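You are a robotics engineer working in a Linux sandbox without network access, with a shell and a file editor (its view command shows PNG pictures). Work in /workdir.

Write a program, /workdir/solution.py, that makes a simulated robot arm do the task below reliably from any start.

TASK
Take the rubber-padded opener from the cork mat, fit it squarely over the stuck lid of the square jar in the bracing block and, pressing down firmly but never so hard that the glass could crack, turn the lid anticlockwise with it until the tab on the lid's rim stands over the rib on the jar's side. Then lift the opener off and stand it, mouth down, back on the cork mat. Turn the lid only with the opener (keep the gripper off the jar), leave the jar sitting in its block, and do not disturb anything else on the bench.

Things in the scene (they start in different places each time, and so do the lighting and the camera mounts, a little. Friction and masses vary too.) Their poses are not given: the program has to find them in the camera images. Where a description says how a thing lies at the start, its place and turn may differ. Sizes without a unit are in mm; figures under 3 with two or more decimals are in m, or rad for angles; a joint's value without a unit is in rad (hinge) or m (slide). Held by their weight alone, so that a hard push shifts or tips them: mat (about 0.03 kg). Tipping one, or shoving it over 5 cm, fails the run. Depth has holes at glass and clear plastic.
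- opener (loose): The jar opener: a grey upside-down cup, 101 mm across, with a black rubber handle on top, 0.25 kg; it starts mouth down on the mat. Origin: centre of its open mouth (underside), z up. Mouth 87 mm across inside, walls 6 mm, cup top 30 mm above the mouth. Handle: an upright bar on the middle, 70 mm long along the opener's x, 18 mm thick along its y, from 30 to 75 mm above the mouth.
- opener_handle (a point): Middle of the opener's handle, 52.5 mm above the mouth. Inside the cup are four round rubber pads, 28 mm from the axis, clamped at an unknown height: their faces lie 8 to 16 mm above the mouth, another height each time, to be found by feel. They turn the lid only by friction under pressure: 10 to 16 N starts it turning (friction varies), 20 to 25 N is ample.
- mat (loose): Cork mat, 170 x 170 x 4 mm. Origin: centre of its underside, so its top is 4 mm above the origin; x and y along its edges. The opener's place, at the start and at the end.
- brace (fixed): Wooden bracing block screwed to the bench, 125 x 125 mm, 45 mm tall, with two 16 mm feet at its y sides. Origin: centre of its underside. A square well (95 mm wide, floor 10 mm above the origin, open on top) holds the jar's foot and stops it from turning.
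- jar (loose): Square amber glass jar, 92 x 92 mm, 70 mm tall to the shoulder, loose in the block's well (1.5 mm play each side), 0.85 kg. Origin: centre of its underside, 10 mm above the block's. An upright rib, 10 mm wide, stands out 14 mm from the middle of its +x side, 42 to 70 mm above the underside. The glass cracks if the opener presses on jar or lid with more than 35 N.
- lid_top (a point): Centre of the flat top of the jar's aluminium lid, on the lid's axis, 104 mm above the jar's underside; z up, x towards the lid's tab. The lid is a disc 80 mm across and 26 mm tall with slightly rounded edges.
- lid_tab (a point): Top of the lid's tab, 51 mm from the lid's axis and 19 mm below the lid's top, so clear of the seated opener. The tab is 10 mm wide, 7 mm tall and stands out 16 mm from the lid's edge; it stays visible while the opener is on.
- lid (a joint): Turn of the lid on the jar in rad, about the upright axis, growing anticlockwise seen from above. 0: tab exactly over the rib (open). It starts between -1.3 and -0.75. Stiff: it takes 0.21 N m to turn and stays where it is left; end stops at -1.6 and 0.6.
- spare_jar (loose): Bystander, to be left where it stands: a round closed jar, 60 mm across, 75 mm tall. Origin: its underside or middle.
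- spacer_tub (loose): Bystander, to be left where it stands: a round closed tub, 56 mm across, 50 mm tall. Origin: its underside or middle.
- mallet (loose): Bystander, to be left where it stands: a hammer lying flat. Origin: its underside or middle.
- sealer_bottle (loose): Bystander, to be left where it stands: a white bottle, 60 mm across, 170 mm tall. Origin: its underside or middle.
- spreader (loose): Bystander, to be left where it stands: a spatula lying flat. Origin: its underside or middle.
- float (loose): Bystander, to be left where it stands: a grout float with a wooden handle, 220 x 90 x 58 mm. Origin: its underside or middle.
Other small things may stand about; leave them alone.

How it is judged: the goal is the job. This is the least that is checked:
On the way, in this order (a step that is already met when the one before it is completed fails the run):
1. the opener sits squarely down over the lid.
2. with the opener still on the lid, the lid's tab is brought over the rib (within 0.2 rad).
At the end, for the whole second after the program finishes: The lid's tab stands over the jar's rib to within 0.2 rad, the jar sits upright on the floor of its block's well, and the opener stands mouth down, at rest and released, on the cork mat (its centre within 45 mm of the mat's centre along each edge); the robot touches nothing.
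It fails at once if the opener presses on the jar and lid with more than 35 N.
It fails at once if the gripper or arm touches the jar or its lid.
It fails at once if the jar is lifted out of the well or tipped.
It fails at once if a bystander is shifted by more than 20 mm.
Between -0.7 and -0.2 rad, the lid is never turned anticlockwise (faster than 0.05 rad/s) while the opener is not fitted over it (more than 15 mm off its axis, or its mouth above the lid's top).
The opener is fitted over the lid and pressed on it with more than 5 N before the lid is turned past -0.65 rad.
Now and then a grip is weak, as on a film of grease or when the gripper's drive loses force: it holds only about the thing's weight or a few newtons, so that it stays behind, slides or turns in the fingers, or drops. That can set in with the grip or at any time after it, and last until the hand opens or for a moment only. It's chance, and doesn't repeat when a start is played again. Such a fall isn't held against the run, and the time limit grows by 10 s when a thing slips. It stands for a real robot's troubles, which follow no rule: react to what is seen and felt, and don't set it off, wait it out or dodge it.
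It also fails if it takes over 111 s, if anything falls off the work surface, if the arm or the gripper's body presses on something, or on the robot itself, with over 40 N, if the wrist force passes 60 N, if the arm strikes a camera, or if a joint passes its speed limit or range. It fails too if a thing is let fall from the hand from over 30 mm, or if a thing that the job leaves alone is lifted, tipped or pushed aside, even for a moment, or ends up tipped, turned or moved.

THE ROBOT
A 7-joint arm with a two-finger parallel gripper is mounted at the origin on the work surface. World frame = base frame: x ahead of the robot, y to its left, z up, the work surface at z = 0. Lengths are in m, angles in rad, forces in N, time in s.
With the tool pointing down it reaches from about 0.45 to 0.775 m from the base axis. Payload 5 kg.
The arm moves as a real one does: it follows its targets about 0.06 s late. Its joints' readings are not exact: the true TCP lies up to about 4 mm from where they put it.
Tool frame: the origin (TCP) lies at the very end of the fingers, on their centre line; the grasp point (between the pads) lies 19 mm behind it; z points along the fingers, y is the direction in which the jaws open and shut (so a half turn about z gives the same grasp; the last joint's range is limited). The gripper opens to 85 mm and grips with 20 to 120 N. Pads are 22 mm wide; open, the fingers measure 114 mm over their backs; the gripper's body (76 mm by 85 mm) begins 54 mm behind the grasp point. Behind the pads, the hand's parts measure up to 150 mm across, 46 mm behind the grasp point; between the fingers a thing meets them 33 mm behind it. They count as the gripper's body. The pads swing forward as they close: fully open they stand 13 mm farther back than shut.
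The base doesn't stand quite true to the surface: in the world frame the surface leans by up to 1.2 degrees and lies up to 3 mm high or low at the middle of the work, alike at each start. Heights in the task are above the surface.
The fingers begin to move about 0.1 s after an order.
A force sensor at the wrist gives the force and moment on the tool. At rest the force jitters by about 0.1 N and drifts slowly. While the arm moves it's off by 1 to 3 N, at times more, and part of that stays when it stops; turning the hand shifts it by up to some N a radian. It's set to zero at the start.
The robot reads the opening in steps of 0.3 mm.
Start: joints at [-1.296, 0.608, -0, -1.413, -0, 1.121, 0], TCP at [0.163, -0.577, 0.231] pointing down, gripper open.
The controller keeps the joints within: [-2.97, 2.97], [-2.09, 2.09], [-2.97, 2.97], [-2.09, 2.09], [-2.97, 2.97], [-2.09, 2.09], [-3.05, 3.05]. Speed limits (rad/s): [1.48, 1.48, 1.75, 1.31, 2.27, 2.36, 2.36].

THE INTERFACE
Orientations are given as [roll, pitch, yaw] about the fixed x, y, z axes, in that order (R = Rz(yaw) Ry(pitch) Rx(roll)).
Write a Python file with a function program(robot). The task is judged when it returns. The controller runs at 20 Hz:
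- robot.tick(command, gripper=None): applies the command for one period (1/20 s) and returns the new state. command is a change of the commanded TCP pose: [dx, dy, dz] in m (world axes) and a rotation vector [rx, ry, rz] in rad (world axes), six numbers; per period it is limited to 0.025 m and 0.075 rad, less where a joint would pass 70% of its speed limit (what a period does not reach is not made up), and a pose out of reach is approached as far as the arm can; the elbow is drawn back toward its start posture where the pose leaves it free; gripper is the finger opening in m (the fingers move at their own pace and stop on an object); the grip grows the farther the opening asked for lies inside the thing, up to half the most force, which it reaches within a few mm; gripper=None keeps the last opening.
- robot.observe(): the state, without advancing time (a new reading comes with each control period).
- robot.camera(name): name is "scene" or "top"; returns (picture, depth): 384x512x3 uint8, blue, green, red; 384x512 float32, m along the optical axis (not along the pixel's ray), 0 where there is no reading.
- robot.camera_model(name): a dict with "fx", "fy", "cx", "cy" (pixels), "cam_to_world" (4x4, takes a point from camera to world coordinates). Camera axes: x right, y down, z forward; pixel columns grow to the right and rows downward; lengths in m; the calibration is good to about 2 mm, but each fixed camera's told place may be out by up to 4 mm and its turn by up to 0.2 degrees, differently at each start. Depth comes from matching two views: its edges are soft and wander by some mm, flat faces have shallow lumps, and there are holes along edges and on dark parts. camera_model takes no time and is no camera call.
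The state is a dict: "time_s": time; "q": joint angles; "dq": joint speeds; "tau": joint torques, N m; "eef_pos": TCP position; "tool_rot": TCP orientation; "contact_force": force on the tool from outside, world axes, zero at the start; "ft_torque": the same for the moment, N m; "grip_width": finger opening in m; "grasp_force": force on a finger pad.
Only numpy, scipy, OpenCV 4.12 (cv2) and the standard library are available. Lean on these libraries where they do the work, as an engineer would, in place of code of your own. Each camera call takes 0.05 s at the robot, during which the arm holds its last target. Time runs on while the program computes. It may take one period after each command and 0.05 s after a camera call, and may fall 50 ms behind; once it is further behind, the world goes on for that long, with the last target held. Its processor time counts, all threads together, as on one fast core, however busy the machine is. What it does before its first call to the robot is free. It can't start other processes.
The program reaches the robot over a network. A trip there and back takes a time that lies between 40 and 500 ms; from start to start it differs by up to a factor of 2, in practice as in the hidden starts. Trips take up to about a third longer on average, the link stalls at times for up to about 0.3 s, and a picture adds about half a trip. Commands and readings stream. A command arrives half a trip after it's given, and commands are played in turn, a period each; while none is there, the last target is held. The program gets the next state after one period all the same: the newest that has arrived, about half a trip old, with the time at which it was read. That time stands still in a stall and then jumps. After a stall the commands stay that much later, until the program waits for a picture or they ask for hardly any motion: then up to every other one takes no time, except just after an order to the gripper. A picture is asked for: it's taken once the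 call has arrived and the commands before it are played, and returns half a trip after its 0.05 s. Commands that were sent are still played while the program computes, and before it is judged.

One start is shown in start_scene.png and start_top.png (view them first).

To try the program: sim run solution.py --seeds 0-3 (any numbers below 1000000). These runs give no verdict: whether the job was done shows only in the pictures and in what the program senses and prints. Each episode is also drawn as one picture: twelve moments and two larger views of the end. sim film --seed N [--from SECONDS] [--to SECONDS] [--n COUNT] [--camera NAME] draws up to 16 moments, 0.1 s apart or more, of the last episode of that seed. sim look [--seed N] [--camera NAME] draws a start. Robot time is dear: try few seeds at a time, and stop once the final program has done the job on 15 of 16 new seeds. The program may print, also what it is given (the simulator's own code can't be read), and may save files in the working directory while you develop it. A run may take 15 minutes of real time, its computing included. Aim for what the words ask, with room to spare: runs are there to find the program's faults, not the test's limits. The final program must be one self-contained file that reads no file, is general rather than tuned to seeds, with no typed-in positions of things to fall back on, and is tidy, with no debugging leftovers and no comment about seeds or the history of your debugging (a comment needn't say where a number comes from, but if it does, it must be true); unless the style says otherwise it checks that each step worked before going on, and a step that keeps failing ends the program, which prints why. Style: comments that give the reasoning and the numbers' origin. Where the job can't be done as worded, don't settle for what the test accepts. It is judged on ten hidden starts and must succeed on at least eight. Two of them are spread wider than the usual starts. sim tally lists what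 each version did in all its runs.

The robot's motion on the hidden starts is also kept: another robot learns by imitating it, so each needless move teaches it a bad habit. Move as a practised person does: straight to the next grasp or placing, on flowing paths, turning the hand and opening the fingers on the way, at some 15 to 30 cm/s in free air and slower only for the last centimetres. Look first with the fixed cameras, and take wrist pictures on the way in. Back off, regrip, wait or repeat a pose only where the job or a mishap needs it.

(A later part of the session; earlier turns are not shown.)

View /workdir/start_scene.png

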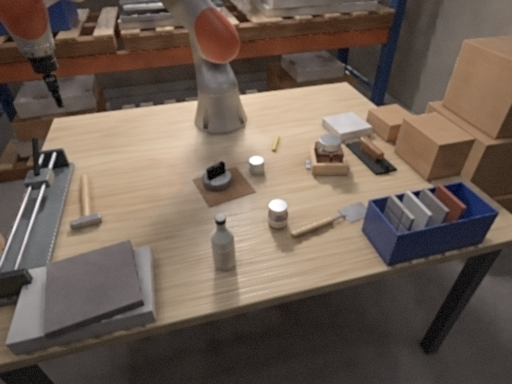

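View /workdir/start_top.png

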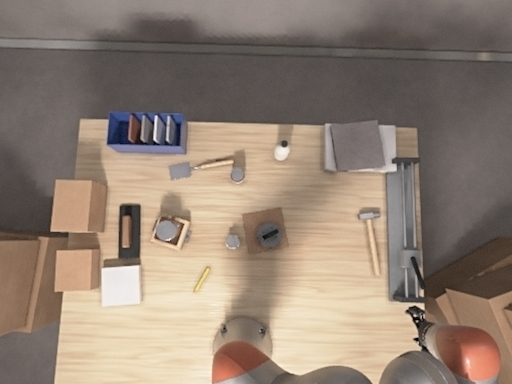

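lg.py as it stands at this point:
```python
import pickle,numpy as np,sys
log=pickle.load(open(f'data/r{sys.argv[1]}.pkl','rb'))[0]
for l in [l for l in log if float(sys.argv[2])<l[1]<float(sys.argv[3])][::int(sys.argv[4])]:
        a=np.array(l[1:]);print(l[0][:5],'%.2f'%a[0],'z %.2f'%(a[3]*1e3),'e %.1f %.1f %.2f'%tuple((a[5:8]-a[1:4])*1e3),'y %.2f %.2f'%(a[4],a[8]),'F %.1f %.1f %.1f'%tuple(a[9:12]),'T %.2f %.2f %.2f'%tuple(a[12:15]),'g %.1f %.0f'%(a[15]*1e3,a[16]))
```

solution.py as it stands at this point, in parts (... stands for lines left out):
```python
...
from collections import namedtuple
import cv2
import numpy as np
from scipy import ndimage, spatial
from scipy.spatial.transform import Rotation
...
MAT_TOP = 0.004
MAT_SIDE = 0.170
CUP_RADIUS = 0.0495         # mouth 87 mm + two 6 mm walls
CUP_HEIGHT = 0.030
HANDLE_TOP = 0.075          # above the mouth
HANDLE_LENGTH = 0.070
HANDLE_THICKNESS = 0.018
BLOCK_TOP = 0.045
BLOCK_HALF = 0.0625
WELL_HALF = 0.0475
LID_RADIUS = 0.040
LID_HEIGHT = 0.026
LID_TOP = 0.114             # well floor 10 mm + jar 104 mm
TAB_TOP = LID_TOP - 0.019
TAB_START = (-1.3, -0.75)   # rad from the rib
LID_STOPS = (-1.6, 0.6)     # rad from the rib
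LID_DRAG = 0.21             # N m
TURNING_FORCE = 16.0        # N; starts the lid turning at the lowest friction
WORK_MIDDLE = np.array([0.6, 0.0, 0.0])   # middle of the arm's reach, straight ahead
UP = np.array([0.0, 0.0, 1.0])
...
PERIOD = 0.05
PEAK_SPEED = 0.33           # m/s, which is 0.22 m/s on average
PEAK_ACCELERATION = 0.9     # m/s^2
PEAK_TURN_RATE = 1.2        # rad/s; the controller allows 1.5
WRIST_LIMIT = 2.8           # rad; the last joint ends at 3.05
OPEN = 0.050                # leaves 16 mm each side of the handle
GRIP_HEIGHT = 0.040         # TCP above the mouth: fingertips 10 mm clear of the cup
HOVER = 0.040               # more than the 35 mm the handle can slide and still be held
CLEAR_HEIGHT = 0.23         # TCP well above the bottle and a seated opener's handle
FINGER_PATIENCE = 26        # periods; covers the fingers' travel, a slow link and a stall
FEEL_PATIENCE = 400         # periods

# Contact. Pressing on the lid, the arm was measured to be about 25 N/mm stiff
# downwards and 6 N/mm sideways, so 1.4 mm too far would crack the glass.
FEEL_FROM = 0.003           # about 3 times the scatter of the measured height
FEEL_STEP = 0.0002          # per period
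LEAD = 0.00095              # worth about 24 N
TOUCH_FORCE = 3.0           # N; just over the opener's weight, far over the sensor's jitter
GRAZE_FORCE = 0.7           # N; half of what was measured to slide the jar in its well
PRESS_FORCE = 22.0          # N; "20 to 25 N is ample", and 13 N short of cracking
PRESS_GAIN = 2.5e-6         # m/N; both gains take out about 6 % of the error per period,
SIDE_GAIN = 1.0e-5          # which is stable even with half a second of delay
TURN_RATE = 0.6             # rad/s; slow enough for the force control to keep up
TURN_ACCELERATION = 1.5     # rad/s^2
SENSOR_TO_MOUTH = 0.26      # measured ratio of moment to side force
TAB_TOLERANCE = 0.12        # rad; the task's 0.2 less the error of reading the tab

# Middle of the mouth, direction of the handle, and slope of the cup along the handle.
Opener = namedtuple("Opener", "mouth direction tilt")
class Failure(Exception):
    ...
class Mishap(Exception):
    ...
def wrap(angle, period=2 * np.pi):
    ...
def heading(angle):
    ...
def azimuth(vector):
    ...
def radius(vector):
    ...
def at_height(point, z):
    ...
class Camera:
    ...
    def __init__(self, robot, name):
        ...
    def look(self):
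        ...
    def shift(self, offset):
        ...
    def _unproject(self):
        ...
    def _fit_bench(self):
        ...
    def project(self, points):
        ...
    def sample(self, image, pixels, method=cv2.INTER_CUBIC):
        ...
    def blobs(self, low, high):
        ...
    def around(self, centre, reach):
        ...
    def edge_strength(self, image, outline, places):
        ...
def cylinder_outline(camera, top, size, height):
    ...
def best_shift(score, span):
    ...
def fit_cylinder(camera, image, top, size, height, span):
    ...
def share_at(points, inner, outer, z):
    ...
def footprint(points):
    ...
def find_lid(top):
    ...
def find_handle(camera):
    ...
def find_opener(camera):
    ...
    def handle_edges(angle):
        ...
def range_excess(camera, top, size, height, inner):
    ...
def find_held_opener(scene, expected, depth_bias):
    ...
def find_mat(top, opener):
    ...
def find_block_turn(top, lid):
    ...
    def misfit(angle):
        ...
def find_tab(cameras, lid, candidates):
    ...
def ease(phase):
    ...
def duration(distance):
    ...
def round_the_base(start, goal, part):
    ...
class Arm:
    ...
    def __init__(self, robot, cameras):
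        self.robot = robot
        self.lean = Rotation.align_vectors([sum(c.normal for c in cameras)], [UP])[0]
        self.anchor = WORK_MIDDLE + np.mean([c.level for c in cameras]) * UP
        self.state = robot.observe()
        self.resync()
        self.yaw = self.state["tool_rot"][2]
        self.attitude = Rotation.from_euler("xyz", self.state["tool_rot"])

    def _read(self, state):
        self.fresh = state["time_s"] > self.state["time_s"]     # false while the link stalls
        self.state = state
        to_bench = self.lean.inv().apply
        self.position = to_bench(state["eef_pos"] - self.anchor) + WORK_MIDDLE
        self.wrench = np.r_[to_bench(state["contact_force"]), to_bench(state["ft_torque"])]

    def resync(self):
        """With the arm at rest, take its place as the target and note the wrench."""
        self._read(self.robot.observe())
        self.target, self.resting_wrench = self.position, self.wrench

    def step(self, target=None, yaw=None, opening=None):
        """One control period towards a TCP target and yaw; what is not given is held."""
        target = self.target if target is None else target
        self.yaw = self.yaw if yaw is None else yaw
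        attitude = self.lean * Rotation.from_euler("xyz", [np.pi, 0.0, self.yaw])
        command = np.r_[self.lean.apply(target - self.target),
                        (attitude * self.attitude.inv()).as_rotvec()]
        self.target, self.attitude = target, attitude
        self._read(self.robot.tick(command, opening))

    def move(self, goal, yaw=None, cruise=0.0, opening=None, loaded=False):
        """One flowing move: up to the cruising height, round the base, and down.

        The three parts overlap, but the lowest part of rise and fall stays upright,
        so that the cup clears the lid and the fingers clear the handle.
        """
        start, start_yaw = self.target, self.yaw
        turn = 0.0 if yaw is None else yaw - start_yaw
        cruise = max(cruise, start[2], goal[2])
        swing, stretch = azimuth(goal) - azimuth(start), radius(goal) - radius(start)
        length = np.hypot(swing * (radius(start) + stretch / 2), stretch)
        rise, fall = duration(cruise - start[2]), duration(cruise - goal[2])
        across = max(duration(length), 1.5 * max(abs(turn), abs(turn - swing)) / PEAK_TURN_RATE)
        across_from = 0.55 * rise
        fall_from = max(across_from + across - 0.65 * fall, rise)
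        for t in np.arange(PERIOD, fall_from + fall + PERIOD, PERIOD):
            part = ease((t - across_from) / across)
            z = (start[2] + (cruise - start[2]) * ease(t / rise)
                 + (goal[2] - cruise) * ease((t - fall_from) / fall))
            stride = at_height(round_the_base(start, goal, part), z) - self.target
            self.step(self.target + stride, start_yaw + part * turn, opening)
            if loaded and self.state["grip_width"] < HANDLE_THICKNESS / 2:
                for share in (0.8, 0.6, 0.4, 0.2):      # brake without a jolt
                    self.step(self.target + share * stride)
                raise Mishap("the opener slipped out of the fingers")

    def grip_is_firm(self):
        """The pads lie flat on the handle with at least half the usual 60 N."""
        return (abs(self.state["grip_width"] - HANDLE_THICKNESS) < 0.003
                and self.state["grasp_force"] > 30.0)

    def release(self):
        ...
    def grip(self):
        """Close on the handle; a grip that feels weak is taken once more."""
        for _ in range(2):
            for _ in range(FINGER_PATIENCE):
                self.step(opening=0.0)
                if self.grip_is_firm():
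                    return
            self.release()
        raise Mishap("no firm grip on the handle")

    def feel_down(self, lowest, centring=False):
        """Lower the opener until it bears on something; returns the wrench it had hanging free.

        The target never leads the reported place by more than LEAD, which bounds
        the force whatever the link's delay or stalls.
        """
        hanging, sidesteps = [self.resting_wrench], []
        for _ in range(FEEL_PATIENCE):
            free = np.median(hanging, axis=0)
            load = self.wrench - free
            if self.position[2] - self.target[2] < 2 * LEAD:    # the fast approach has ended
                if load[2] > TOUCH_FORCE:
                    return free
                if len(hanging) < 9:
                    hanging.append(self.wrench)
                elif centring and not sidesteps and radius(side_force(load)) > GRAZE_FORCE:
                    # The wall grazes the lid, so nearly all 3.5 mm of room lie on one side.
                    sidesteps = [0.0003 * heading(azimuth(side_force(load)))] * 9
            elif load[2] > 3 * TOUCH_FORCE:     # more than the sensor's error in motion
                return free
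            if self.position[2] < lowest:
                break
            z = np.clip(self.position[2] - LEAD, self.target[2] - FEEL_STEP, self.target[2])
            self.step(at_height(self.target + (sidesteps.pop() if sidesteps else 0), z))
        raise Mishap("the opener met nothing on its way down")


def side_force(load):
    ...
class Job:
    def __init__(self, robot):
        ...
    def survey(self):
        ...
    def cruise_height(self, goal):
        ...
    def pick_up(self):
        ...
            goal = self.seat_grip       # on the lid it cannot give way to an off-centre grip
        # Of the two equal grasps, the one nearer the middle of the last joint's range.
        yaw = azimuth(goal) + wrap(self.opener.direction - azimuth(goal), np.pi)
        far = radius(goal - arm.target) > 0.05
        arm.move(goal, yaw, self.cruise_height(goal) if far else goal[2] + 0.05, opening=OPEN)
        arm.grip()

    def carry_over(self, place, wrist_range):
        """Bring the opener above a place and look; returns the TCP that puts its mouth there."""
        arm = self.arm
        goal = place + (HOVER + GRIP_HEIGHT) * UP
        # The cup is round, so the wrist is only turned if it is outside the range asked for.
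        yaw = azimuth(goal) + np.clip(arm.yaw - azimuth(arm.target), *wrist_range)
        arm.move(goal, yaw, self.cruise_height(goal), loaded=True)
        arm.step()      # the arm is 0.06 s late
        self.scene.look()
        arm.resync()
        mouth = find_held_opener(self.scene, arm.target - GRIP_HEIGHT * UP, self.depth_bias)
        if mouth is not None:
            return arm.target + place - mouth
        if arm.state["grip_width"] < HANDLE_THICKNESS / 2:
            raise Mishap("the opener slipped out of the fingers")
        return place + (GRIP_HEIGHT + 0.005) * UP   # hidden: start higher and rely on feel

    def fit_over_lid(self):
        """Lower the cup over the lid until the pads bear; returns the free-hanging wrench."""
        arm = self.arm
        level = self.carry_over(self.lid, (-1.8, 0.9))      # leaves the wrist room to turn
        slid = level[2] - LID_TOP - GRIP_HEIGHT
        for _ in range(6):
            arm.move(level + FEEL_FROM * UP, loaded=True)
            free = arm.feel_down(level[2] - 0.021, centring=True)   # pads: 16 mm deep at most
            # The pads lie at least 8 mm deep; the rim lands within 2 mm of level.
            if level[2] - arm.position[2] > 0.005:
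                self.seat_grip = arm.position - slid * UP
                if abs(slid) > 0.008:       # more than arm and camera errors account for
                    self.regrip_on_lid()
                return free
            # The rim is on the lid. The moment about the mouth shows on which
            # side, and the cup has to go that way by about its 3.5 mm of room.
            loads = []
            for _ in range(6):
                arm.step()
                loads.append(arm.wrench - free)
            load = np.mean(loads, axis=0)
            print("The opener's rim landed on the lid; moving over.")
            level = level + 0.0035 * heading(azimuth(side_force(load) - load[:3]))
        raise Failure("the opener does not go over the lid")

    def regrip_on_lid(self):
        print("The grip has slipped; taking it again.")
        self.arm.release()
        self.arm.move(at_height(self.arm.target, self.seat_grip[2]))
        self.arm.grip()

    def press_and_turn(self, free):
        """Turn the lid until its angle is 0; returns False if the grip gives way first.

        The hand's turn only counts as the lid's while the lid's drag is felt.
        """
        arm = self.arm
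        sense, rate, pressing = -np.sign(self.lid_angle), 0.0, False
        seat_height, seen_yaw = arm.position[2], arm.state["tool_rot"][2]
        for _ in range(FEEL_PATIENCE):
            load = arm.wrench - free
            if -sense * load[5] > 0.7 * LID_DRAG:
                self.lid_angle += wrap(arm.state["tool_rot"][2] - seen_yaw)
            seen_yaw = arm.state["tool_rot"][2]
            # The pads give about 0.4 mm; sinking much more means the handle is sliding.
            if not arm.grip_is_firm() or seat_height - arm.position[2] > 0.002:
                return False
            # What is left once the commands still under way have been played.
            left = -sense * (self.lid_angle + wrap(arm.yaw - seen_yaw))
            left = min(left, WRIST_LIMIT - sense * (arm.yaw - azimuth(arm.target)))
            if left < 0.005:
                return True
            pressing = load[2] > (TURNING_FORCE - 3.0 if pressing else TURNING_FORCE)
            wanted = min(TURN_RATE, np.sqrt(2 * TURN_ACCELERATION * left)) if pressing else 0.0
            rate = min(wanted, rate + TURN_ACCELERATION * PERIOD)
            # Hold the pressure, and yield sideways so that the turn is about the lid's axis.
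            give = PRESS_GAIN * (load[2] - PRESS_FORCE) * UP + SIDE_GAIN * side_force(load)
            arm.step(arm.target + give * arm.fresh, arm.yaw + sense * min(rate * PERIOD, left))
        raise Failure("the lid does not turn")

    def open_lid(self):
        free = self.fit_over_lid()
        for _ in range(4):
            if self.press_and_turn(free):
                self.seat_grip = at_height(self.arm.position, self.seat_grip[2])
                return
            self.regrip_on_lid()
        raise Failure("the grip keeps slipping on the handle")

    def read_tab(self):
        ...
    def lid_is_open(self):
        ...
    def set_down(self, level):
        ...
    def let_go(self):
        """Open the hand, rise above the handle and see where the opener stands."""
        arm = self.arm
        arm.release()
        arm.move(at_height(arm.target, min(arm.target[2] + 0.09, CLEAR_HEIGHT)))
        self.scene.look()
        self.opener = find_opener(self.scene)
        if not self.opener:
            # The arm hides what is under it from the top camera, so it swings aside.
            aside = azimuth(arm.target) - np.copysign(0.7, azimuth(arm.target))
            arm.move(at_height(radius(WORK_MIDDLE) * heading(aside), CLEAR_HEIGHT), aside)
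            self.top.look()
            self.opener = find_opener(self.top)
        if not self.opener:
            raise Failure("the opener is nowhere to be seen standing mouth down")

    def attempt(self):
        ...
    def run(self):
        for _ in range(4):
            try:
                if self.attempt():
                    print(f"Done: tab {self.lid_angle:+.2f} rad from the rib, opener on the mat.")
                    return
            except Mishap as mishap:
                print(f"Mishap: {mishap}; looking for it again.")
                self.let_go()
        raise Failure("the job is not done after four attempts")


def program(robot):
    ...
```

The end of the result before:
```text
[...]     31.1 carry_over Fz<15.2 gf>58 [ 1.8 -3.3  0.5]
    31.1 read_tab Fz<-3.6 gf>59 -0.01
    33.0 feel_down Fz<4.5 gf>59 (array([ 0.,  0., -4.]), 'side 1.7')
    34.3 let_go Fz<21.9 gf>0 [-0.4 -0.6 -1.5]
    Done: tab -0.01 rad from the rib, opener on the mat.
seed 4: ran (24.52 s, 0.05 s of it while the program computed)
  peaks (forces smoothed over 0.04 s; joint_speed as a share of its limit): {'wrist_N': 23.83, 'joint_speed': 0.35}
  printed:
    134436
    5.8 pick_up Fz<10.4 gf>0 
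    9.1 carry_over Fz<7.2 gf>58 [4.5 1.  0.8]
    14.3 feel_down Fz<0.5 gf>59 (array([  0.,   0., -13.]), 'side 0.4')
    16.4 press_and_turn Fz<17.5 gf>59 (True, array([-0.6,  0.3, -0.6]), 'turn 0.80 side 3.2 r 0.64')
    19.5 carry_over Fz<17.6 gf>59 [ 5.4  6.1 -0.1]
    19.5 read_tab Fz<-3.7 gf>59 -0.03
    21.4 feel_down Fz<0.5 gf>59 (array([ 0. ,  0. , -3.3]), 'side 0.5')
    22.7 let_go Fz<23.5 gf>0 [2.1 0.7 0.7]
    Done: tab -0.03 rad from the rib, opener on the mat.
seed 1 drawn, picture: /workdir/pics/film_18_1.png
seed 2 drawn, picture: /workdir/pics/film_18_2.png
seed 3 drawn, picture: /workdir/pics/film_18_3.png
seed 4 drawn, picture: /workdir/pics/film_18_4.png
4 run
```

```bash
cd /workdir; python3 lg.py 654219 12.8 27.8 4; echo; python3 lg.py 078755 3.5 5.2 1
```

```text
feel_ 12.82 z 141.95 e 0.0 -0.1 0.78 y 1.34 1.34 F -0.6 -0.4 -3.2 T -0.03 0.02 0.01 g 17.3 55
feel_ 13.03 z 141.27 e 0.0 -0.1 0.78 y 1.34 1.34 F -0.3 -0.2 -3.4 T -0.03 0.02 0.00 g 17.3 55
feel_ 13.22 z 140.59 e 0.0 -0.1 0.78 y 1.34 1.34 F -0.6 -0.3 -3.1 T -0.03 0.01 0.01 g 17.3 55
press 13.43 z 140.20 e 0.1 0.0 0.72 y 1.34 1.34 F -2.1 -0.7 4.8 T -0.10 0.34 0.01 g 17.3 55
press 13.62 z 140.06 e 0.2 0.0 0.44 y 1.34 1.34 F -1.6 -0.4 4.5 T -0.03 0.31 0.01 g 17.3 55
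press 13.82 z 139.92 e 0.2 0.0 0.45 y 1.34 1.34 F -1.4 -0.4 4.7 T -0.01 0.27 0.01 g 17.3 55
press 14.03 z 139.78 e 0.2 0.0 0.46 y 1.34 1.34 F -1.3 -0.2 4.7 T -0.02 0.20 0.01 g 17.3 55
press 14.22 z 139.64 e 0.2 0.0 0.46 y 1.34 1.34 F -1.0 -0.2 4.8 T -0.02 0.18 0.00 g 17.3 55
press 14.43 z 139.50 e 0.2 0.0 0.46 y 1.34 1.34 F -0.7 -0.1 4.7 T -0.02 0.13 0.01 g 17.3 55
press 14.62 z 139.36 e 0.2 0.0 0.46 y 1.34 1.34 F -0.8 -0.1 4.0 T -0.00 0.10 0.01 g 17.3 55
press 14.82 z 139.22 e 0.2 0.0 0.46 y 1.34 1.34 F -0.8 0.0 3.9 T -0.01 0.07 0.00 g 17.3 55
press 15.03 z 139.07 e 0.2 0.0 0.46 y 1.34 1.34 F -1.0 -0.2 3.8 T -0.02 0.06 0.01 g 17.3 55
press 15.22 z 138.92 e 0.2 0.0 0.46 y 1.34 1.34 F -0.8 -0.2 4.1 T -0.02 0.05 -0.00 g 17.3 55
press 15.43 z 138.78 e 0.2 0.0 0.46 y 1.34 1.34 F -0.5 -0.1 3.9 T -0.02 0.03 0.01 g 17.3 55
press 15.62 z 138.63 e 0.2 0.0 0.46 y 1.34 1.34 F -0.4 -0.3 4.1 T -0.02 0.02 0.01 g 17.3 55
 15.82 z 138.63 e 0.2 0.0 0.32 y 1.34 1.34 F -0.3 -0.5 4.1 T -0.01 0.04 0.01 g 17.3 55
 16.02 z 138.63 e 0.1 -0.0 0.13 y 1.34 1.34 F -0.4 -0.5 -0.3 T -0.02 0.01 0.00 g 34.3 0
 16.23 z 141.26 e 0.1 -0.0 -2.49 y 1.34 1.34 F -0.2 -0.5 -0.7 T -0.02 0.00 0.00 g 50.0 0
 16.43 z 141.26 e 0.1 0.0 0.14 y 1.34 1.34 F -0.6 -0.7 -0.2 T -0.02 0.00 0.00 g 50.0 0
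 16.62 z 141.26 e 0.1 -0.0 0.12 y 1.34 1.34 F -0.4 -0.6 -0.4 T -0.03 0.01 0.00 g 33.0 0
press 16.82 z 141.22 e 0.2 -0.0 0.24 y 1.34 1.34 F -0.6 -0.9 1.5 T -0.08 0.02 0.00 g 17.3 58
press 17.02 z 141.05 e 0.2 0.0 0.39 y 1.34 1.34 F -0.5 -0.9 2.0 T -0.08 0.01 0.00 g 17.3 58
press 17.23 z 140.89 e 0.2 0.0 0.46 y 1.34 1.34 F -0.9 -0.9 4.6 T -0.11 0.10 0.01 g 17.3 58
press 17.43 z 140.76 e 0.3 0.0 0.51 y 1.34 1.34 F -1.5 -1.1 7.1 T -0.15 0.22 0.01 g 17.3 59
 17.62 z 140.70 e 0.2 0.0 0.30 y 1.34 1.34 F -0.1 -0.6 1.5 T -0.05 -0.07 -0.00 g 17.6 22
 17.82 z 140.70 e 0.2 -0.0 0.19 y 1.34 1.34 F -0.5 -0.0 -0.8 T -0.02 0.01 0.00 g 20.0 0
 18.02 z 141.26 e 0.1 -0.0 -0.44 y 1.34 1.34 F -0.2 -0.2 -0.3 T -0.02 0.01 -0.00 g 49.0 0
 18.23 z 141.26 e 0.1 -0.0 0.06 y 1.34 1.34 F 0.1 -0.5 -0.0 T -0.01 0.00 0.00 g 50.0 0
 18.43 z 141.26 e 0.1 -0.0 0.12 y 1.34 1.34 F -0.1 -0.6 -0.4 T -0.02 0.00 -0.00 g 40.6 0
 18.62 z 141.26 e 0.2 -0.0 0.20 y 1.34 1.34 F 0.1 -0.8 2.0 T -0.10 -0.00 -0.00 g 17.3 58
press 18.82 z 141.10 e 0.2 -0.0 0.37 y 1.34 1.34 F 0.2 -0.8 1.8 T -0.10 -0.02 0.00 g 17.3 58
press 19.02 z 140.94 e 0.2 0.0 0.45 y 1.34 1.34 F 0.1 -1.0 4.1 T -0.10 0.04 0.00 g 17.3 58
press 19.23 z 140.80 e 0.2 0.0 0.50 y 1.34 1.34 F -0.7 -1.1 6.3 T -0.14 0.14 0.01 g 17.3 59
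press 19.43 z 140.69 e 0.3 0.1 0.54 y 1.34 1.34 F -1.0 -1.3 8.6 T -0.17 0.21 0.01 g 17.3 59
press 19.62 z 140.59 e 0.3 0.1 0.55 y 1.34 1.34 F -0.7 -1.0 8.0 T -0.10 0.18 0.00 g 17.3 59
press 19.82 z 140.48 e 0.3 0.1 0.55 y 1.34 1.34 F -0.3 -0.9 8.2 T -0.09 0.10 -0.00 g 17.3 59
press 20.02 z 140.38 e 0.3 0.1 0.56 y 1.34 1.34 F -0.4 -0.6 8.3 T -0.07 0.08 0.00 g 17.3 60
press 20.23 z 140.28 e 0.3 0.1 0.56 y 1.34 1.34 F -0.4 -0.6 8.2 T -0.07 0.07 0.01 g 17.3 60
press 20.43 z 140.18 e 0.3 0.1 0.56 y 1.34 1.34 F -0.9 -0.6 8.2 T -0.06 0.10 0.01 g 17.3 60
press 20.62 z 140.07 e 0.3 0.1 0.56 y 1.34 1.34 F -0.5 -0.6 8.2 T -0.05 0.10 0.00 g 17.3 60
press 20.82 z 139.97 e 0.3 0.1 0.57 y 1.34 1.34 F -0.4 -0.5 8.5 T -0.06 0.05 -0.00 g 17.3 60
press 21.02 z 139.87 e 0.3 0.1 0.57 y 1.34 1.34 F -0.4 -0.4 8.2 T -0.05 0.03 -0.00 g 17.3 61
press 21.23 z 139.77 e 0.3 0.1 0.57 y 1.34 1.34 F -0.4 -0.4 8.5 T -0.04 0.05 0.00 g 17.3 61
press 21.43 z 139.67 e 0.4 0.1 0.57 y 1.34 1.34 F -0.2 -0.7 8.5 T -0.06 0.02 -0.00 g 17.3 61
press 21.62 z 139.57 e 0.4 0.1 0.58 y 1.34 1.34 F -0.3 -0.6 8.7 T -0.05 0.01 0.00 g 17.3 61
press 21.82 z 139.47 e 0.4 0.1 0.57 y 1.34 1.34 F -0.1 -0.7 8.8 T -0.04 0.00 0.00 g 17.3 61
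press 22.02 z 139.37 e 0.4 0.1 0.58 y 1.34 1.34 F -0.5 -0.5 8.4 T -0.04 0.04 0.00 g 17.3 61
press 22.23 z 139.28 e 0.4 0.1 0.58 y 1.34 1.34 F -0.2 -0.6 8.6 T -0.05 0.00 0.00 g 17.3 62
press 22.43 z 139.18 e 0.4 0.1 0.57 y 1.34 1.34 F -0.3 -0.4 8.1 T -0.03 0.00 0.00 g 17.3 62
press 22.62 z 139.08 e 0.3 0.1 0.57 y 1.34 1.34 F -0.1 -0.3 7.8 T -0.04 -0.03 0.00 g 17.3 62
press 22.82 z 138.97 e 0.3 0.1 0.56 y 1.34 1.34 F -0.2 -0.3 7.8 T -0.01 0.01 -0.00 g 17.3 62
 23.02 z 138.89 e 0.3 0.1 0.53 y 1.34 1.34 F -0.0 -0.3 7.9 T -0.01 0.02 0.01 g 17.3 62
 23.23 z 138.89 e 0.3 0.1 0.44 y 1.34 1.34 F 0.1 -0.3 8.1 T -0.03 0.00 0.01 g 17.3 62
 23.43 z 139.71 e 0.1 -0.0 -0.70 y 1.34 1.34 F 0.0 -0.5 -0.3 T -0.02 0.01 -0.00 g 41.6 0
 23.62 z 141.26 e 0.1 -0.0 -1.83 y 1.34 1.34 F 0.4 -0.2 -0.9 T -0.03 0.00 -0.00 g 50.0 0
 23.82 z 141.26 e 0.1 -0.0 0.15 y 1.34 1.34 F -0.4 -0.1 -0.1 T -0.02 0.01 0.00 g 50.0 0
 24.02 z 141.26 e 0.1 -0.0 0.12 y 1.34 1.34 F -0.4 0.0 -0.2 T -0.02 0.01 -0.00 g 25.6 0
press 24.23 z 141.18 e 0.2 -0.0 0.30 y 1.34 1.34 F -0.3 -0.5 1.7 T -0.11 -0.08 0.01 g 17.3 58
press 24.43 z 141.01 e 0.2 0.0 0.42 y 1.34 1.34 F -0.2 -0.4 3.0 T -0.10 -0.08 0.00 g 17.3 58
press 24.62 z 140.87 e 0.2 0.0 0.48 y 1.34 1.34 F -0.6 -0.7 5.5 T -0.14 0.06 0.01 g 17.3 59
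press 24.82 z 140.75 e 0.3 0.0 0.53 y 1.34 1.34 F -1.1 -0.8 7.7 T -0.18 0.19 0.01 g 17.3 59
press 25.02 z 140.65 e 0.3 0.1 0.57 y 1.34 1.34 F -1.4 -0.8 9.8 T -0.20 0.26 0.01 g 17.3 59
press 25.23 z 140.57 e 0.4 0.1 0.61 y 1.34 1.34 F -1.5 -1.0 11.2 T -0.19 0.30 0.01 g 17.3 59
press 25.43 z 140.50 e 0.4 0.1 0.64 y 1.34 1.34 F -1.7 -0.9 12.5 T -0.19 0.30 0.00 g 17.3 60
press 25.62 z 140.44 e 0.4 0.1 0.67 y 1.37 1.34 F -1.6 -0.9 13.5 T -0.17 0.29 0.00 g 17.3 60
press 25.82 z 140.39 e 0.5 0.1 0.70 y 1.47 1.37 F 0.0 -1.4 13.9 T -0.22 0.02 -0.22 g 17.3 60
press 26.02 z 140.34 e 0.6 0.1 0.76 y 1.59 1.46 F 1.9 -1.2 12.6 T -0.24 -0.53 -0.23 g 17.3 60
press 26.23 z 140.29 e 0.8 0.1 0.83 y 1.71 1.57 F 4.6 -1.6 12.6 T -0.27 -1.15 -0.24 g 17.3 60
press 26.43 z 140.23 e 0.8 0.2 0.88 y 1.83 1.69 F 6.5 -0.9 12.9 T -0.02 -1.42 -0.25 g 17.3 60
press 26.62 z 140.17 e 0.8 0.2 0.92 y 1.95 1.81 F 5.8 0.3 13.4 T 0.20 -1.43 -0.25 g 17.3 60
press 26.82 z 140.12 e 0.9 0.3 0.96 y 2.07 1.93 F 7.0 0.8 14.5 T 0.32 -1.61 -0.25 g 17.3 60
press 27.02 z 140.08 e 0.9 0.3 0.99 y 2.19 2.05 F 6.6 0.6 14.5 T 0.42 -1.60 -0.25 g 17.3 60
press 27.23 z 140.04 e 1.0 0.3 1.02 y 2.30 2.17 F 6.3 2.2 15.0 T 0.60 -1.53 -0.24 g 17.3 60
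carry 27.43 z 141.08 e 1.1 0.4 -0.02 y 2.34 2.29 F 7.0 2.3 15.0 T 0.69 -1.74 -0.24 g 17.3 60
carry 27.62 z 160.70 e 1.0 0.4 -19.25 y 2.34 2.34 F 4.6 1.2 0.4 T 0.36 -0.89 -0.03 g 17.3 58

pick_ 3.52 z 44.00 e -0.2 0.1 1.97 y 0.45 0.45 F -0.3 1.5 -2.2 T -0.02 -0.01 0.03 g 50.0 0
pick_ 3.58 z 44.00 e -0.2 0.1 0.09 y 0.45 0.45 F 0.2 1.4 -1.6 T -0.01 -0.00 0.02 g 50.0 0
pick_ 3.63 z 44.00 e -0.1 0.1 -0.17 y 0.45 0.45 F 0.6 1.4 -0.5 T -0.01 0.00 0.02 g 50.0 0
pick_ 3.68 z 44.00 e -0.1 0.0 -0.10 y 0.45 0.45 F 0.5 1.3 -0.5 T -0.01 0.01 0.02 g 46.6 0
pick_ 3.73 z 44.00 e -0.0 0.0 -0.05 y 0.45 0.45 F 0.6 1.4 -0.4 T -0.02 0.00 0.02 g 40.6 0
pick_ 3.77 z 44.00 e -0.0 0.0 -0.02 y 0.45 0.45 F 0.4 1.4 -0.4 T -0.02 0.00 0.03 g 33.0 0
pick_ 3.83 z 44.00 e -0.0 0.0 -0.01 y 0.45 0.45 F -0.4 1.0 1.0 T -0.60 -0.14 0.06 g 25.6 2
pick_ 3.88 z 44.00 e 0.1 -0.1 0.08 y 0.45 0.44 F -3.8 6.2 22.2 T 0.36 0.54 0.01 g 17.3 59
carry 3.92 z 45.09 e 0.1 -0.1 -0.89 y 0.45 0.45 F -0.5 1.6 4.6 T -0.17 0.08 0.01 g 17.3 58
carry 3.98 z 48.21 e 0.1 -0.1 -4.01 y 0.45 0.45 F -0.5 1.9 5.5 T -0.14 0.06 0.02 g 17.3 58
carry 4.03 z 53.13 e 0.1 -0.1 -8.94 y 0.45 0.45 F -0.7 1.8 5.4 T -0.12 0.05 0.02 g 17.3 58
carry 4.08 z 59.64 e 0.1 -0.1 -15.50 y 0.45 0.45 F 0.2 1.9 3.8 T -0.12 -0.06 0.03 g 17.3 59
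carry 4.12 z 67.52 e 0.1 -0.1 -23.40 y 0.45 0.45 F 1.1 0.7 -1.1 T -0.24 -0.20 0.03 g 17.6 19
carry 4.17 z 76.55 e -0.0 -0.0 -31.94 y 0.45 0.45 F 0.8 0.7 -2.4 T -0.24 -0.13 0.03 g 18.0 11
carry 4.23 z 86.50 e -0.1 0.0 -39.36 y 0.45 0.45 F 0.7 0.2 -3.4 T -0.24 -0.09 0.02 g 18.0 10
carry 4.28 z 97.15 e -0.2 0.1 -46.62 y 0.45 0.45 F 1.1 0.9 -2.4 T -0.19 -0.09 0.02 g 18.0 9
carry 4.33 z 108.29 e -0.2 0.1 -52.09 y 0.45 0.45 F 0.2 1.1 -2.0 T -0.09 -0.03 0.02 g 18.0 8
carry 4.38 z 119.69 e -0.2 0.1 -55.01 y 0.45 0.45 F -0.2 2.5 -1.1 T 0.09 0.05 0.02 g 18.0 6
carry 4.43 z 131.13 e -0.2 0.1 -57.82 y 0.45 0.45 F -0.2 1.7 -1.2 T 0.15 0.08 0.02 g 17.6 7
carry 4.47 z 142.39 e -0.4 -0.2 -61.12 y 0.45 0.45 F -0.1 1.8 -1.2 T 0.13 0.07 0.01 g 17.3 9
carry 4.53 z 153.25 e -1.2 -1.6 -61.66 y 0.45 0.45 F 1.8 1.6 -0.4 T -0.02 -0.00 0.02 g 11.3 0
carry 4.58 z 163.50 e -2.6 -4.0 -60.97 y 0.45 0.45 F 1.2 0.9 0.7 T -0.01 0.00 0.02 g 3.3 0
carry 4.63 z 171.69 e -3.8 -5.9 -55.98 y 0.45 0.45 F 2.0 1.2 -0.1 T -0.01 -0.00 0.02 g 0.0 0
carry 4.68 z 177.83 e -4.6 -7.3 -50.69 y 0.45 0.45 F 0.5 -0.1 -0.5 T -0.03 0.02 0.02 g 0.0 0
carry 4.73 z 181.93 e -5.1 -8.0 -43.45 y 0.45 0.45 F 0.3 0.5 1.3 T -0.06 0.02 0.02 g 0.0 0
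carry 4.78 z 183.98 e -4.9 -7.8 -36.30 y 0.45 0.45 F -0.1 -0.1 0.7 T -0.06 0.04 0.02 g 0.0 0
let_g 4.83 z 183.98 e -3.5 -5.7 -24.09 y 0.45 0.45 F 0.2 1.2 1.9 T -0.01 -0.00 0.02 g 0.0 0
let_g 4.88 z 183.98 e -2.1 -3.6 -15.15 y 0.45 0.45 F 0.7 1.2 2.2 T 0.02 -0.02 0.01 g 0.0 0
let_g 4.92 z 183.98 e -1.2 -2.2 -9.24 y 0.45 0.45 F 0.0 1.6 1.1 T 0.01 -0.00 0.02 g 0.0 0
let_g 4.98 z 183.98 e -0.3 -0.9 -3.40 y 0.45 0.45 F -0.1 0.8 2.8 T 0.01 -0.02 0.01 g 0.0 0
let_g 5.03 z 183.98 e 0.1 -0.2 -0.63 y 0.45 0.45 F 0.4 1.5 2.5 T 0.01 -0.02 0.02 g 0.0 0
let_g 5.08 z 183.98 e 0.2 -0.0 0.18 y 0.45 0.45 F 0.1 1.7 0.7 T -0.01 -0.01 0.03 g 0.0 0
let_g 5.13 z 183.98 e 0.1 -0.0 0.15 y 0.45 0.45 F 0.4 1.5 0.2 T -0.01 0.01 0.02 g 3.7 0
let_g 5.17 z 183.98 e 0.0 0.0 0.08 y 0.45 0.45 F 0.1 1.3 0.2 T -0.01 0.00 0.02 g 9.7 0
```

```bash
cd /workdir; python3 - <<'E'
s=open('solution.py').read()
def rep(a,b):
    global s
    assert s.count(a)==1,a
    s=s.replace(a,b)
rep('''        """Close on the handle; a grip that feels weak is taken once more."""
        for _ in range(2):
            for _ in range(FINGER_PATIENCE):
                self.step(opening=0.0)
                if self.grip_is_firm():
''','''        """Close on the handle; a grip that feels weak is taken again.

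        The last stretch is closed gently, so that the pads centre the opener without a knock.
        """
        for _ in range(3):
            for count in range(FINGER_PATIENCE):
                opening = max(HANDLE_THICKNESS + 0.016 - 0.003 * count, 0.0)
                self.step(opening=opening)
                if opening == 0.0 and self.grip_is_firm():
''')
a=s.index("        self.scene.look()\n        arm.resync()");b=s.index("    def regrip_on_lid")
s=s[:a]+'''        hold = self.look_at_hold()
        # If the cup is hidden, start higher and rely on feel.
        return place + ((GRIP_HEIGHT + 0.005) * UP if hold is None else hold)

    def look_at_hold(self):
        """Offset from the opener's mouth as seen to the TCP as reported; None if it is hidden."""
        arm = self.arm
        self.scene.look()
        arm.read(arm.robot.observe())
        if arm.hand_is_empty():
            raise Mishap("the opener slipped out of the fingers")
        mouth = find_held_opener(self.scene, arm.position - GRIP_HEIGHT * UP, self.depth_bias)
        return None if mouth is None else arm.position - mouth

    def fit_over_lid(self):
        """Lower the cup over the lid until the pads bear; returns the free-hanging wrench."""
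        arm = self.arm
        # TCP with the mouth level with the lid's top; the wrist is left room to turn.
        level = self.carry_over(self.lid, (-1.8, 0.9))
        free = arm.wrench
        for _ in range(6):
            arm.move(level + FEEL_FROM * UP, loaded=True)
            free = arm.feel_down(level[2] - 0.021, free, centring=True)     # pads: 16 mm at most
            if level[2] - arm.position[2] < SEATED_DEPTH:
                # Too early for the pads, unless the opener has slid down the fingers.
                hold = self.look_at_hold()
                if hold is not None:
                    level = at_height(level, LID_TOP + hold[2])
            if level[2] - arm.position[2] >= SEATED_DEPTH:
                slid = level[2] - LID_TOP - GRIP_HEIGHT
                self.seat_grip = arm.position - slid * UP
                if abs(slid) > 0.008:       # more than arm and camera errors account for
                    self.regrip_on_lid()
                return free
            # The rim is on the lid. The moment about the mouth shows on which
            # side, and the cup has to go that way by at least its 3.5 mm of room.
            print("The opener's rim landed on the lid; moving over.")
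            load = arm.wrench - free
            level = level + 0.004 * heading(azimuth(side_force(load) - load[:3]))
        raise Mishap("the opener does not go over the lid")

'''+s[b:]
rep('''        arm.step()      # the arm is 0.06 s late
        hold = self.look_at_hold()
''','''        arm.step()      # the arm is 0.06 s late
        hold = self.look_at_hold()
        arm.target = arm.position       # in case the controller cut a step short on the way
''')
a=s.index("    def resync");b=s.index("    def step(self")
s=s[:a]+s[b:]
rep('''        self.resync()
        self.yaw = self.state["tool_rot"][2]''','''        self.read(self.state)
        self.target, self.yaw = self.position, self.state["tool_rot"][2]''')
s=s.replace("_read(","read(")
rep("def feel_down(self, lowest, centring=False):","def feel_down(self, lowest, free, centring=False):")
rep("[self.resting_wrench]","[free]")
rep('''on something; returns the wrench it had hanging free.

        The target''','''on something.

        `free` is the wrench with the opener hanging; it is refined on the way and returned.
        The target''')
rep('if loaded and self.state["grip_width"] < HANDLE_THICKNESS / 2:','if loaded and self.hand_is_empty():')
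rep("    def grip_is_firm","""    def hand_is_empty(self):
        return self.state["grip_width"] < HANDLE_THICKNESS / 2

    def grip_is_firm""")
rep("if self.position[2] < lowest:","if self.position[2] < lowest or self.hand_is_empty():")
rep("> 0.7 * LID_DRAG","> 0.5 * LID_DRAG")
rep("arm.position[2] > 0.002:","arm.position[2] > 0.0012:")
rep("        for _ in range(4):\n            if self.press","        for _ in range(8):\n            if self.press")
rep("        for _ in range(4):\n            try","        for _ in range(6):\n            try")
rep("four attempts","six attempts")
rep("{mishap}; looking for it again.","{mishap}; picking it up afresh.")
rep("PRESS_GAIN = 2.5e-6         # m/N; both gains take out about 6 %","PRESS_GAIN = 3.0e-6         # m/N; both gains take out about 8 %")
rep("SIDE_GAIN = 1.0e-5 ","SIDE_GAIN = 1.4e-5 ")
rep("TOUCH_FORCE = 3.0 ","SEATED_DEPTH = 0.005        # the rim lands within 2 mm of the lid's top, the pads from 8 mm\nTOUCH_FORCE = 3.0 ")
rep("FINGER_PATIENCE = 26","FINGER_PATIENCE = 30")
open('solution.py','w').write(s)
E
cat > inj_rim.py <<'E'
_co=Job.carry_over
def co(s,place,w):
    r=_co(s,place,w)
    if place is s.lid:
        d=.008*heading(np.array(s.lid[0]*1e4));print('INJECT',d*1e3);r=r+d
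    return r
Job.carry_over=co
_fd=Arm.feel_down
def fd(s,*a,**k):
    print('from',s.target*1e3);return _fd(s,*a,**k)
Arm.feel_down=fd
_lh=Job.look_at_hold
def lh(s):
    h=_lh(s);print('hold',h*1e3,s.arm.wrench);return h
Job.look_at_hold=lh
E
cat > inj_drop.py <<'E'
N=[0]
def tick(s,c,g=None):
    if TAG[-1]=='carry_over':
        N[0]+=1;n0=26+int(abs(s.r.camera_model('top')['cam_to_world'][0][3])*1e6)%26
        if N[0]==n0:g=.024;print('INJECT drop',n0,np.array(LOG[-1][2:5])*1e3)
        if N[0]==n0+5:g=0.
    return s.r.tick(c,g)
Rec.tick=tick
E
cat solution.py dbg.py inj_rim.py > t_rim.py; cat solution.py dbg.py inj_drop.py > t_drop.py; sim run t_rim.py --seeds 8-9; sim run t_drop.py --seeds 10-13
```

```text
seed 8: stopped at 24.94 s: the program stopped with an error, or used up its computing time (24.94 s, 0.06 s of it while the program computed)
  peaks (forces smoothed over 0.04 s; joint_speed as a share of its limit): {'wrist_N': 18.35, 'joint_speed': 0.34}
  printed:
    Traceback (most recent call last):
      File "/workdir/t_rim.py", line 779, in program
        try:_program(Rec(robot))
            ~~~~~~~~^^^^^^^^^^^^
      File "/workdir/t_rim.py", line 743, in program
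        Job(robot).run()
        ~~~~~~~~~~~~~~^^
      File "/workdir/t_rim.py", line 732, in run
        if self.attempt():
           ~~~~~~~~~~~~^^
      File "/workdir/t_rim.py", line 725, in attempt
        self.set_down(level)
        ~~~~~~~~~~~~~^^^^^^^
      File "/workdir/t_rim.py", line 693, in set_down
        self.arm.feel_down(level[2] - 0.015)
        ~~~~~~~~~~~~~~~~~~^^^^^^^^^^^^^^^^^^
      File "/workdir/t_rim.py", line 790, in fd
        print('from',s.target*1e3);return _fd(s,*a,**k)
                                          ~~~^^^^^^^^^^
      File "/workdir/t_rim.py", line 759, in g
        r=f(s,*a,**k);return r
    TypeError: Arm.feel_down() missing 1 required positional argument: 'free'
    835496
    6.7 pick_up Fz<5.1 gf>0 
    hold [ 1.8 -2.3 39.3] [-0.5  0.7 -2.4 -0.   0.   0. ]
    9.6 carry_over Fz<4.1 gf>58 [ 1.8 -2.3 -0.7]
    INJECT [-5.1  6.2  0. ]
    from [ 640.3 -116.9  156.3]
    11.1 feel_down Fz<1.6 gf>58 (array([ 0.,  0., -3.]), 'side 0.5')
    hold [-0.3 -2.6 39.2] [-2.1  1.4  8.5 -0.1  0.3 -0. ]
    The opener's rim landed on the lid; moving over.
    from [ 642.7 -120.1  156.2]
    16.0 feel_down Fz<2.4 gf>58 (array([  0. ,   0. , -15.9]), 'side 0.9')
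    17.4 press_and_turn Fz<15.5 gf>22 (False, array([-0.2,  0.1, -0.6]), 'turn 0.44 side 3.5 r 0.65')
    The grip has slipped; taking it again.
    21.4 press_and_turn Fz<15.9 gf>58 (True, array([ 0.8, -0.1, -1.4]), 'turn 0.67 side 8.9 r 0.65')
    hold [ 2.6  4.2 41.8] [ 0.8  0.3 -2.3 -0.  -0.  -0. ]
    24.3 carry_over Fz<16.8 gf>58 [2.6 4.2 1.8]
    24.3 read_tab Fz<-3.9 gf>59 -0.03
    from [649.1 298.5  48.8]
    24.9 feel_down Fz<-2.3 gf>59 (array([0., 0., 0.]), 'side 0.1')
seed 9: stopped at 21.89 s: the program stopped with an error, or used up its computing time (21.89 s, 0.08 s of it while the program computed)
  peaks (forces smoothed over 0.04 s; joint_speed as a share of its limit): {'wrist_N': 17.96, 'joint_speed': 0.33}
  printed:
    Traceback (most recent call last):
      File "/workdir/t_rim.py", line 779, in program
        try:_program(Rec(robot))
            ~~~~~~~~^^^^^^^^^^^^
      File "/workdir/t_rim.py", line 743, in program
        Job(robot).run()
        ~~~~~~~~~~~~~~^^
      File "/workdir/t_rim.py", line 732, in run
        if self.attempt():
           ~~~~~~~~~~~~^^
      File "/workdir/t_rim.py", line 725, in attempt
        self.set_down(level)
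        ~~~~~~~~~~~~~^^^^^^^
      File "/workdir/t_rim.py", line 693, in set_down
        self.arm.feel_down(level[2] - 0.015)
        ~~~~~~~~~~~~~~~~~~^^^^^^^^^^^^^^^^^^
      File "/workdir/t_rim.py", line 790, in fd
        print('from',s.target*1e3);return _fd(s,*a,**k)
                                          ~~~^^^^^^^^^^
      File "/workdir/t_rim.py", line 759, in g
        r=f(s,*a,**k);return r
    TypeError: Arm.feel_down() missing 1 required positional argument: 'free'
    782829
    4.2 pick_up Fz<7.0 gf>0 
    hold [-2.3  1.7 38.1] [-0.1  0.  -3.3 -0.  -0.  -0. ]
    7.3 carry_over Fz<5.0 gf>58 [-2.3  1.7 -1.9]
    INJECT [-6.8 -4.3  0. ]
    from [632.2 157.7 155.1]
    8.8 feel_down Fz<1.1 gf>58 (array([ 0. ,  0. , -2.2]), 'side 0.6')
    hold [-3.3  2.2 39. ] [-3.2 -0.7  9.2  0.   0.5  0. ]
    The opener's rim landed on the lid; moving over.
    from [635.1 160.4 156. ]
    10.5 feel_down Fz<1.9 gf>58 (array([ 0. ,  0. , -3.2]), 'side 0.7')
    hold [-2.3  2.3 39.5] [-3.5 -0.8  8.4  0.   0.5  0.1]
    The opener's rim landed on the lid; moving over.
    from [638.3 162.9 156.5]
    15.7 feel_down Fz<0.4 gf>58 (array([  0.,   0., -14.]), 'side 0.5')
    18.1 press_and_turn Fz<17.5 gf>59 (True, array([-0.2, -0.9, -0.7]), 'turn 0.92 side 4.0 r 0.66')
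    hold [ 0.2 -2.  41.8] [-0.4  0.3 -3.3 -0.  -0.  -0. ]
    21.2 carry_over Fz<17.7 gf>58 [ 0.2 -2.   1.8]
    21.2 read_tab Fz<-4.1 gf>59 0.03
    from [ 522.2 -271.2   48.8]
    21.8 feel_down Fz<-2.2 gf>59 (array([0., 0., 0.]), 'side 0.1')
seed 8 drawn, picture: /workdir/pics/film_20_8.png
seed 9 drawn, picture: /workdir/pics/film_20_9.png
2 run
seed 10: stopped at 41.43 s: the program stopped with an error, or used up its computing time (41.43 s, 0.07 s of it while the program computed)
  peaks (forces smoothed over 0.04 s; joint_speed as a share of its limit): {'wrist_N': 18.81, 'joint_speed': 0.33}
  printed:
    Traceback (most recent call last):
      File "/workdir/t_drop.py", line 779, in program
        try:_program(Rec(robot))
            ~~~~~~~~^^^^^^^^^^^^
      File "/workdir/t_drop.py", line 743, in program
        Job(robot).run()
        ~~~~~~~~~~~~~~^^
      File "/workdir/t_drop.py", line 732, in run
        if self.attempt():
           ~~~~~~~~~~~~^^
      File "/workdir/t_drop.py", line 725, in attempt
        self.set_down(level)
        ~~~~~~~~~~~~~^^^^^^^
      File "/workdir/t_drop.py", line 693, in set_down
        self.arm.feel_down(level[2] - 0.015)
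        ~~~~~~~~~~~~~~~~~~^^^^^^^^^^^^^^^^^^
      File "/workdir/t_drop.py", line 759, in g
        r=f(s,*a,**k);return r
    TypeError: Arm.feel_down() missing 1 required positional argument: 'free'
    200712
    6.5 pick_up Fz<3.7 gf>0 
    INJECT drop 28 [649.2 138.8 200.4]
    8.7 carry_over Fz<3.7 gf>0 
    Mishap: the opener slipped out of the fingers; picking it up afresh.
    12.0 let_go Fz<1.9 gf>0 [  98.8 -193.5   -2.7]
    14.8 pick_up Fz<7.0 gf>0 
    17.8 carry_over Fz<5.8 gf>58 [ 1.8 -5.1  0.3]
    21.2 feel_down Fz<0.9 gf>58 (array([  0. ,   0. , -10.6]), 'side 0.5')
    23.5 press_and_turn Fz<17.6 gf>59 (True, array([ 0.9,  0.7, -0.7]), 'turn 0.86 side 7.1 r 0.65')
    27.4 carry_over Fz<17.7 gf>59 [3.4 9.5 0.2]
    27.4 read_tab Fz<-4.2 gf>59 -0.15
    The tab is -0.15 rad off the rib.
    31.4 carry_over Fz<-0.8 gf>59 [ 7.1 -1.   0.9]
    36.0 feel_down Fz<0.2 gf>59 (array([  0. ,   0. , -11.2]), 'side 0.3')
    37.0 press_and_turn Fz<15.3 gf>59 (True, array([-0.5,  0.3, -0.5]), 'turn 0.15 side 3.8 r 0.66')
    40.8 carry_over Fz<16.4 gf>59 [ 2.4 10.5  1. ]
    40.8 read_tab Fz<-3.7 gf>59 0.01
    41.4 feel_down Fz<-4.0 gf>59 (array([0., 0., 0.]), 'side 0.1')
seed 11: stopped at 27.88 s: the program stopped with an error, or used up its computing time (27.88 s, 0.07 s of it while the program computed)
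  peaks (forces smoothed over 0.04 s; joint_speed as a share of its limit): {'wrist_N': 20.02, 'joint_speed': 0.35}
  printed:
    Traceback (most recent call last):
      File "/workdir/t_drop.py", line 779, in program
        try:_program(Rec(robot))
            ~~~~~~~~^^^^^^^^^^^^
      File "/workdir/t_drop.py", line 743, in program
        Job(robot).run()
        ~~~~~~~~~~~~~~^^
      File "/workdir/t_drop.py", line 732, in run
        if self.attempt():
           ~~~~~~~~~~~~^^
      File "/workdir/t_drop.py", line 725, in attempt
        self.set_down(level)
        ~~~~~~~~~~~~~^^^^^^^
      File "/workdir/t_drop.py", line 693, in set_down
        self.arm.feel_down(level[2] - 0.015)
        ~~~~~~~~~~~~~~~~~~^^^^^^^^^^^^^^^^^^
      File "/workdir/t_drop.py", line 759, in g
        r=f(s,*a,**k);return r
    TypeError: Arm.feel_down() missing 1 required positional argument: 'free'
    374556
    6.3 pick_up Fz<19.5 gf>0 
    INJECT drop 26 [449.6 186.3 200.3]
    8.4 carry_over Fz<9.8 gf>0 
    Mishap: the opener slipped out of the fingers; picking it up afresh.
    9.4 let_go Fz<0.2 gf>0 [  58.1 -139.2   -2.1]
    11.8 pick_up Fz<16.8 gf>0 
    15.0 carry_over Fz<14.3 gf>58 [ 3.   5.5 -0.5]
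    20.9 feel_down Fz<3.0 gf>58 (array([  0. ,   0. , -17.6]), 'side 0.6')
    23.3 press_and_turn Fz<18.9 gf>59 (True, array([-2.1, -2.4, -0.6]), 'turn 1.09 side 9.5 r 0.55')
    27.2 carry_over Fz<18.1 gf>58 [ 4.   1.6 -0.1]
    27.2 read_tab Fz<-4.1 gf>58 0.02
    27.8 feel_down Fz<-1.7 gf>58 (array([0., 0., 0.]), 'side 0.1')
seed 12: stopped at 7.15 s: the force at the wrist passed 60 N (7.15 s, 0.07 s of it while the program computed)
  peaks (forces smoothed over 0.04 s; joint_speed as a share of its limit): {'wrist_N': 65.01, 'joint_speed': 0.36}
  printed:
    713791
    4.3 pick_up Fz<12.7 gf>0 
    INJECT drop 40 [495.3 116.  194. ]
    6.7 carry_over Fz<8.2 gf>40 [-0.9  2.3 -0.6]
seed 13: stopped at 48.71 s: the program stopped with an error, or used up its computing time (48.71 s, 0.08 s of it while the program computed)
  peaks (forces smoothed over 0.04 s; joint_speed as a share of its limit): {'wrist_N': 22.27, 'joint_speed': 0.4}
  printed:
    Traceback (most recent call last):
      File "/workdir/t_drop.py", line 779, in program
        try:_program(Rec(robot))
            ~~~~~~~~^^^^^^^^^^^^
      File "/workdir/t_drop.py", line 743, in program
        Job(robot).run()
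        ~~~~~~~~~~~~~~^^
      File "/workdir/t_drop.py", line 732, in run
        if self.attempt():
           ~~~~~~~~~~~~^^
      File "/workdir/t_drop.py", line 725, in attempt
        self.set_down(level)
        ~~~~~~~~~~~~~^^^^^^^
      File "/workdir/t_drop.py", line 693, in set_down
        self.arm.feel_down(level[2] - 0.015)
        ~~~~~~~~~~~~~~~~~~^^^^^^^^^^^^^^^^^^
      File "/workdir/t_drop.py", line 759, in g
        r=f(s,*a,**k);return r
    TypeError: Arm.feel_down() missing 1 required positional argument: 'free'
    934258
    4.5 pick_up Fz<8.0 gf>0 
    INJECT drop 47 [500.7 314.9 200.2]
    7.4 carry_over Fz<7.9 gf>58 [-0.5 -1.1 39.5]
    15.2 feel_down Fz<3.2 gf>0 (array([ -1.4,   0.6, -24.9]), 'side 0.8')
    Mishap: the opener met nothing on its way down; picking it up afresh.
    18.5 let_go Fz<1.9 gf>0 [ 41.1 387.2  94.9]
    21.8 pick_up Fz<3.1 gf>0 
    23.3 carry_over Fz<3.3 gf>58 [-5.1 -7.6 -1.4]
    29.4 feel_down Fz<1.1 gf>58 (array([  0. ,   0. , -17.4]), 'side 0.7')
    32.0 press_and_turn Fz<18.1 gf>59 (True, array([ 3.9, -0.7, -0.7]), 'turn 1.27 side 17.6 r 0.58')
    34.9 carry_over Fz<14.7 gf>58 [ 3.4 -9.2 -0.7]
    34.9 read_tab Fz<-3.7 gf>59 -0.17
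    The tab is -0.17 rad off the rib.
    38.0 carry_over Fz<-0.8 gf>59 [-2.9 -8.3 -1.1]
    44.4 feel_down Fz<3.1 gf>59 (array([  0. ,   0. , -17.8]), 'side 1.1')
    45.1 press_and_turn Fz<15.8 gf>60 (True, array([-0.4, -0.2, -0.3]), 'turn 0.17 side 4.9 r 0.59')
    48.0 carry_over Fz<12.8 gf>59 [-5.  -8.1 -2.2]
    48.0 read_tab Fz<-3.1 gf>59 0.00
    48.6 feel_down Fz<-3.9 gf>59 (array([0., 0., 0.]), 'side 0.2')
seed 10 drawn, picture: /workdir/pics/film_24_10.png
seed 11 drawn, picture: /workdir/pics/film_24_11.png
seed 12 drawn, picture: /workdir/pics/film_24_12.png
seed 13 drawn, picture: /workdir/pics/film_24_13.png
4 run
```

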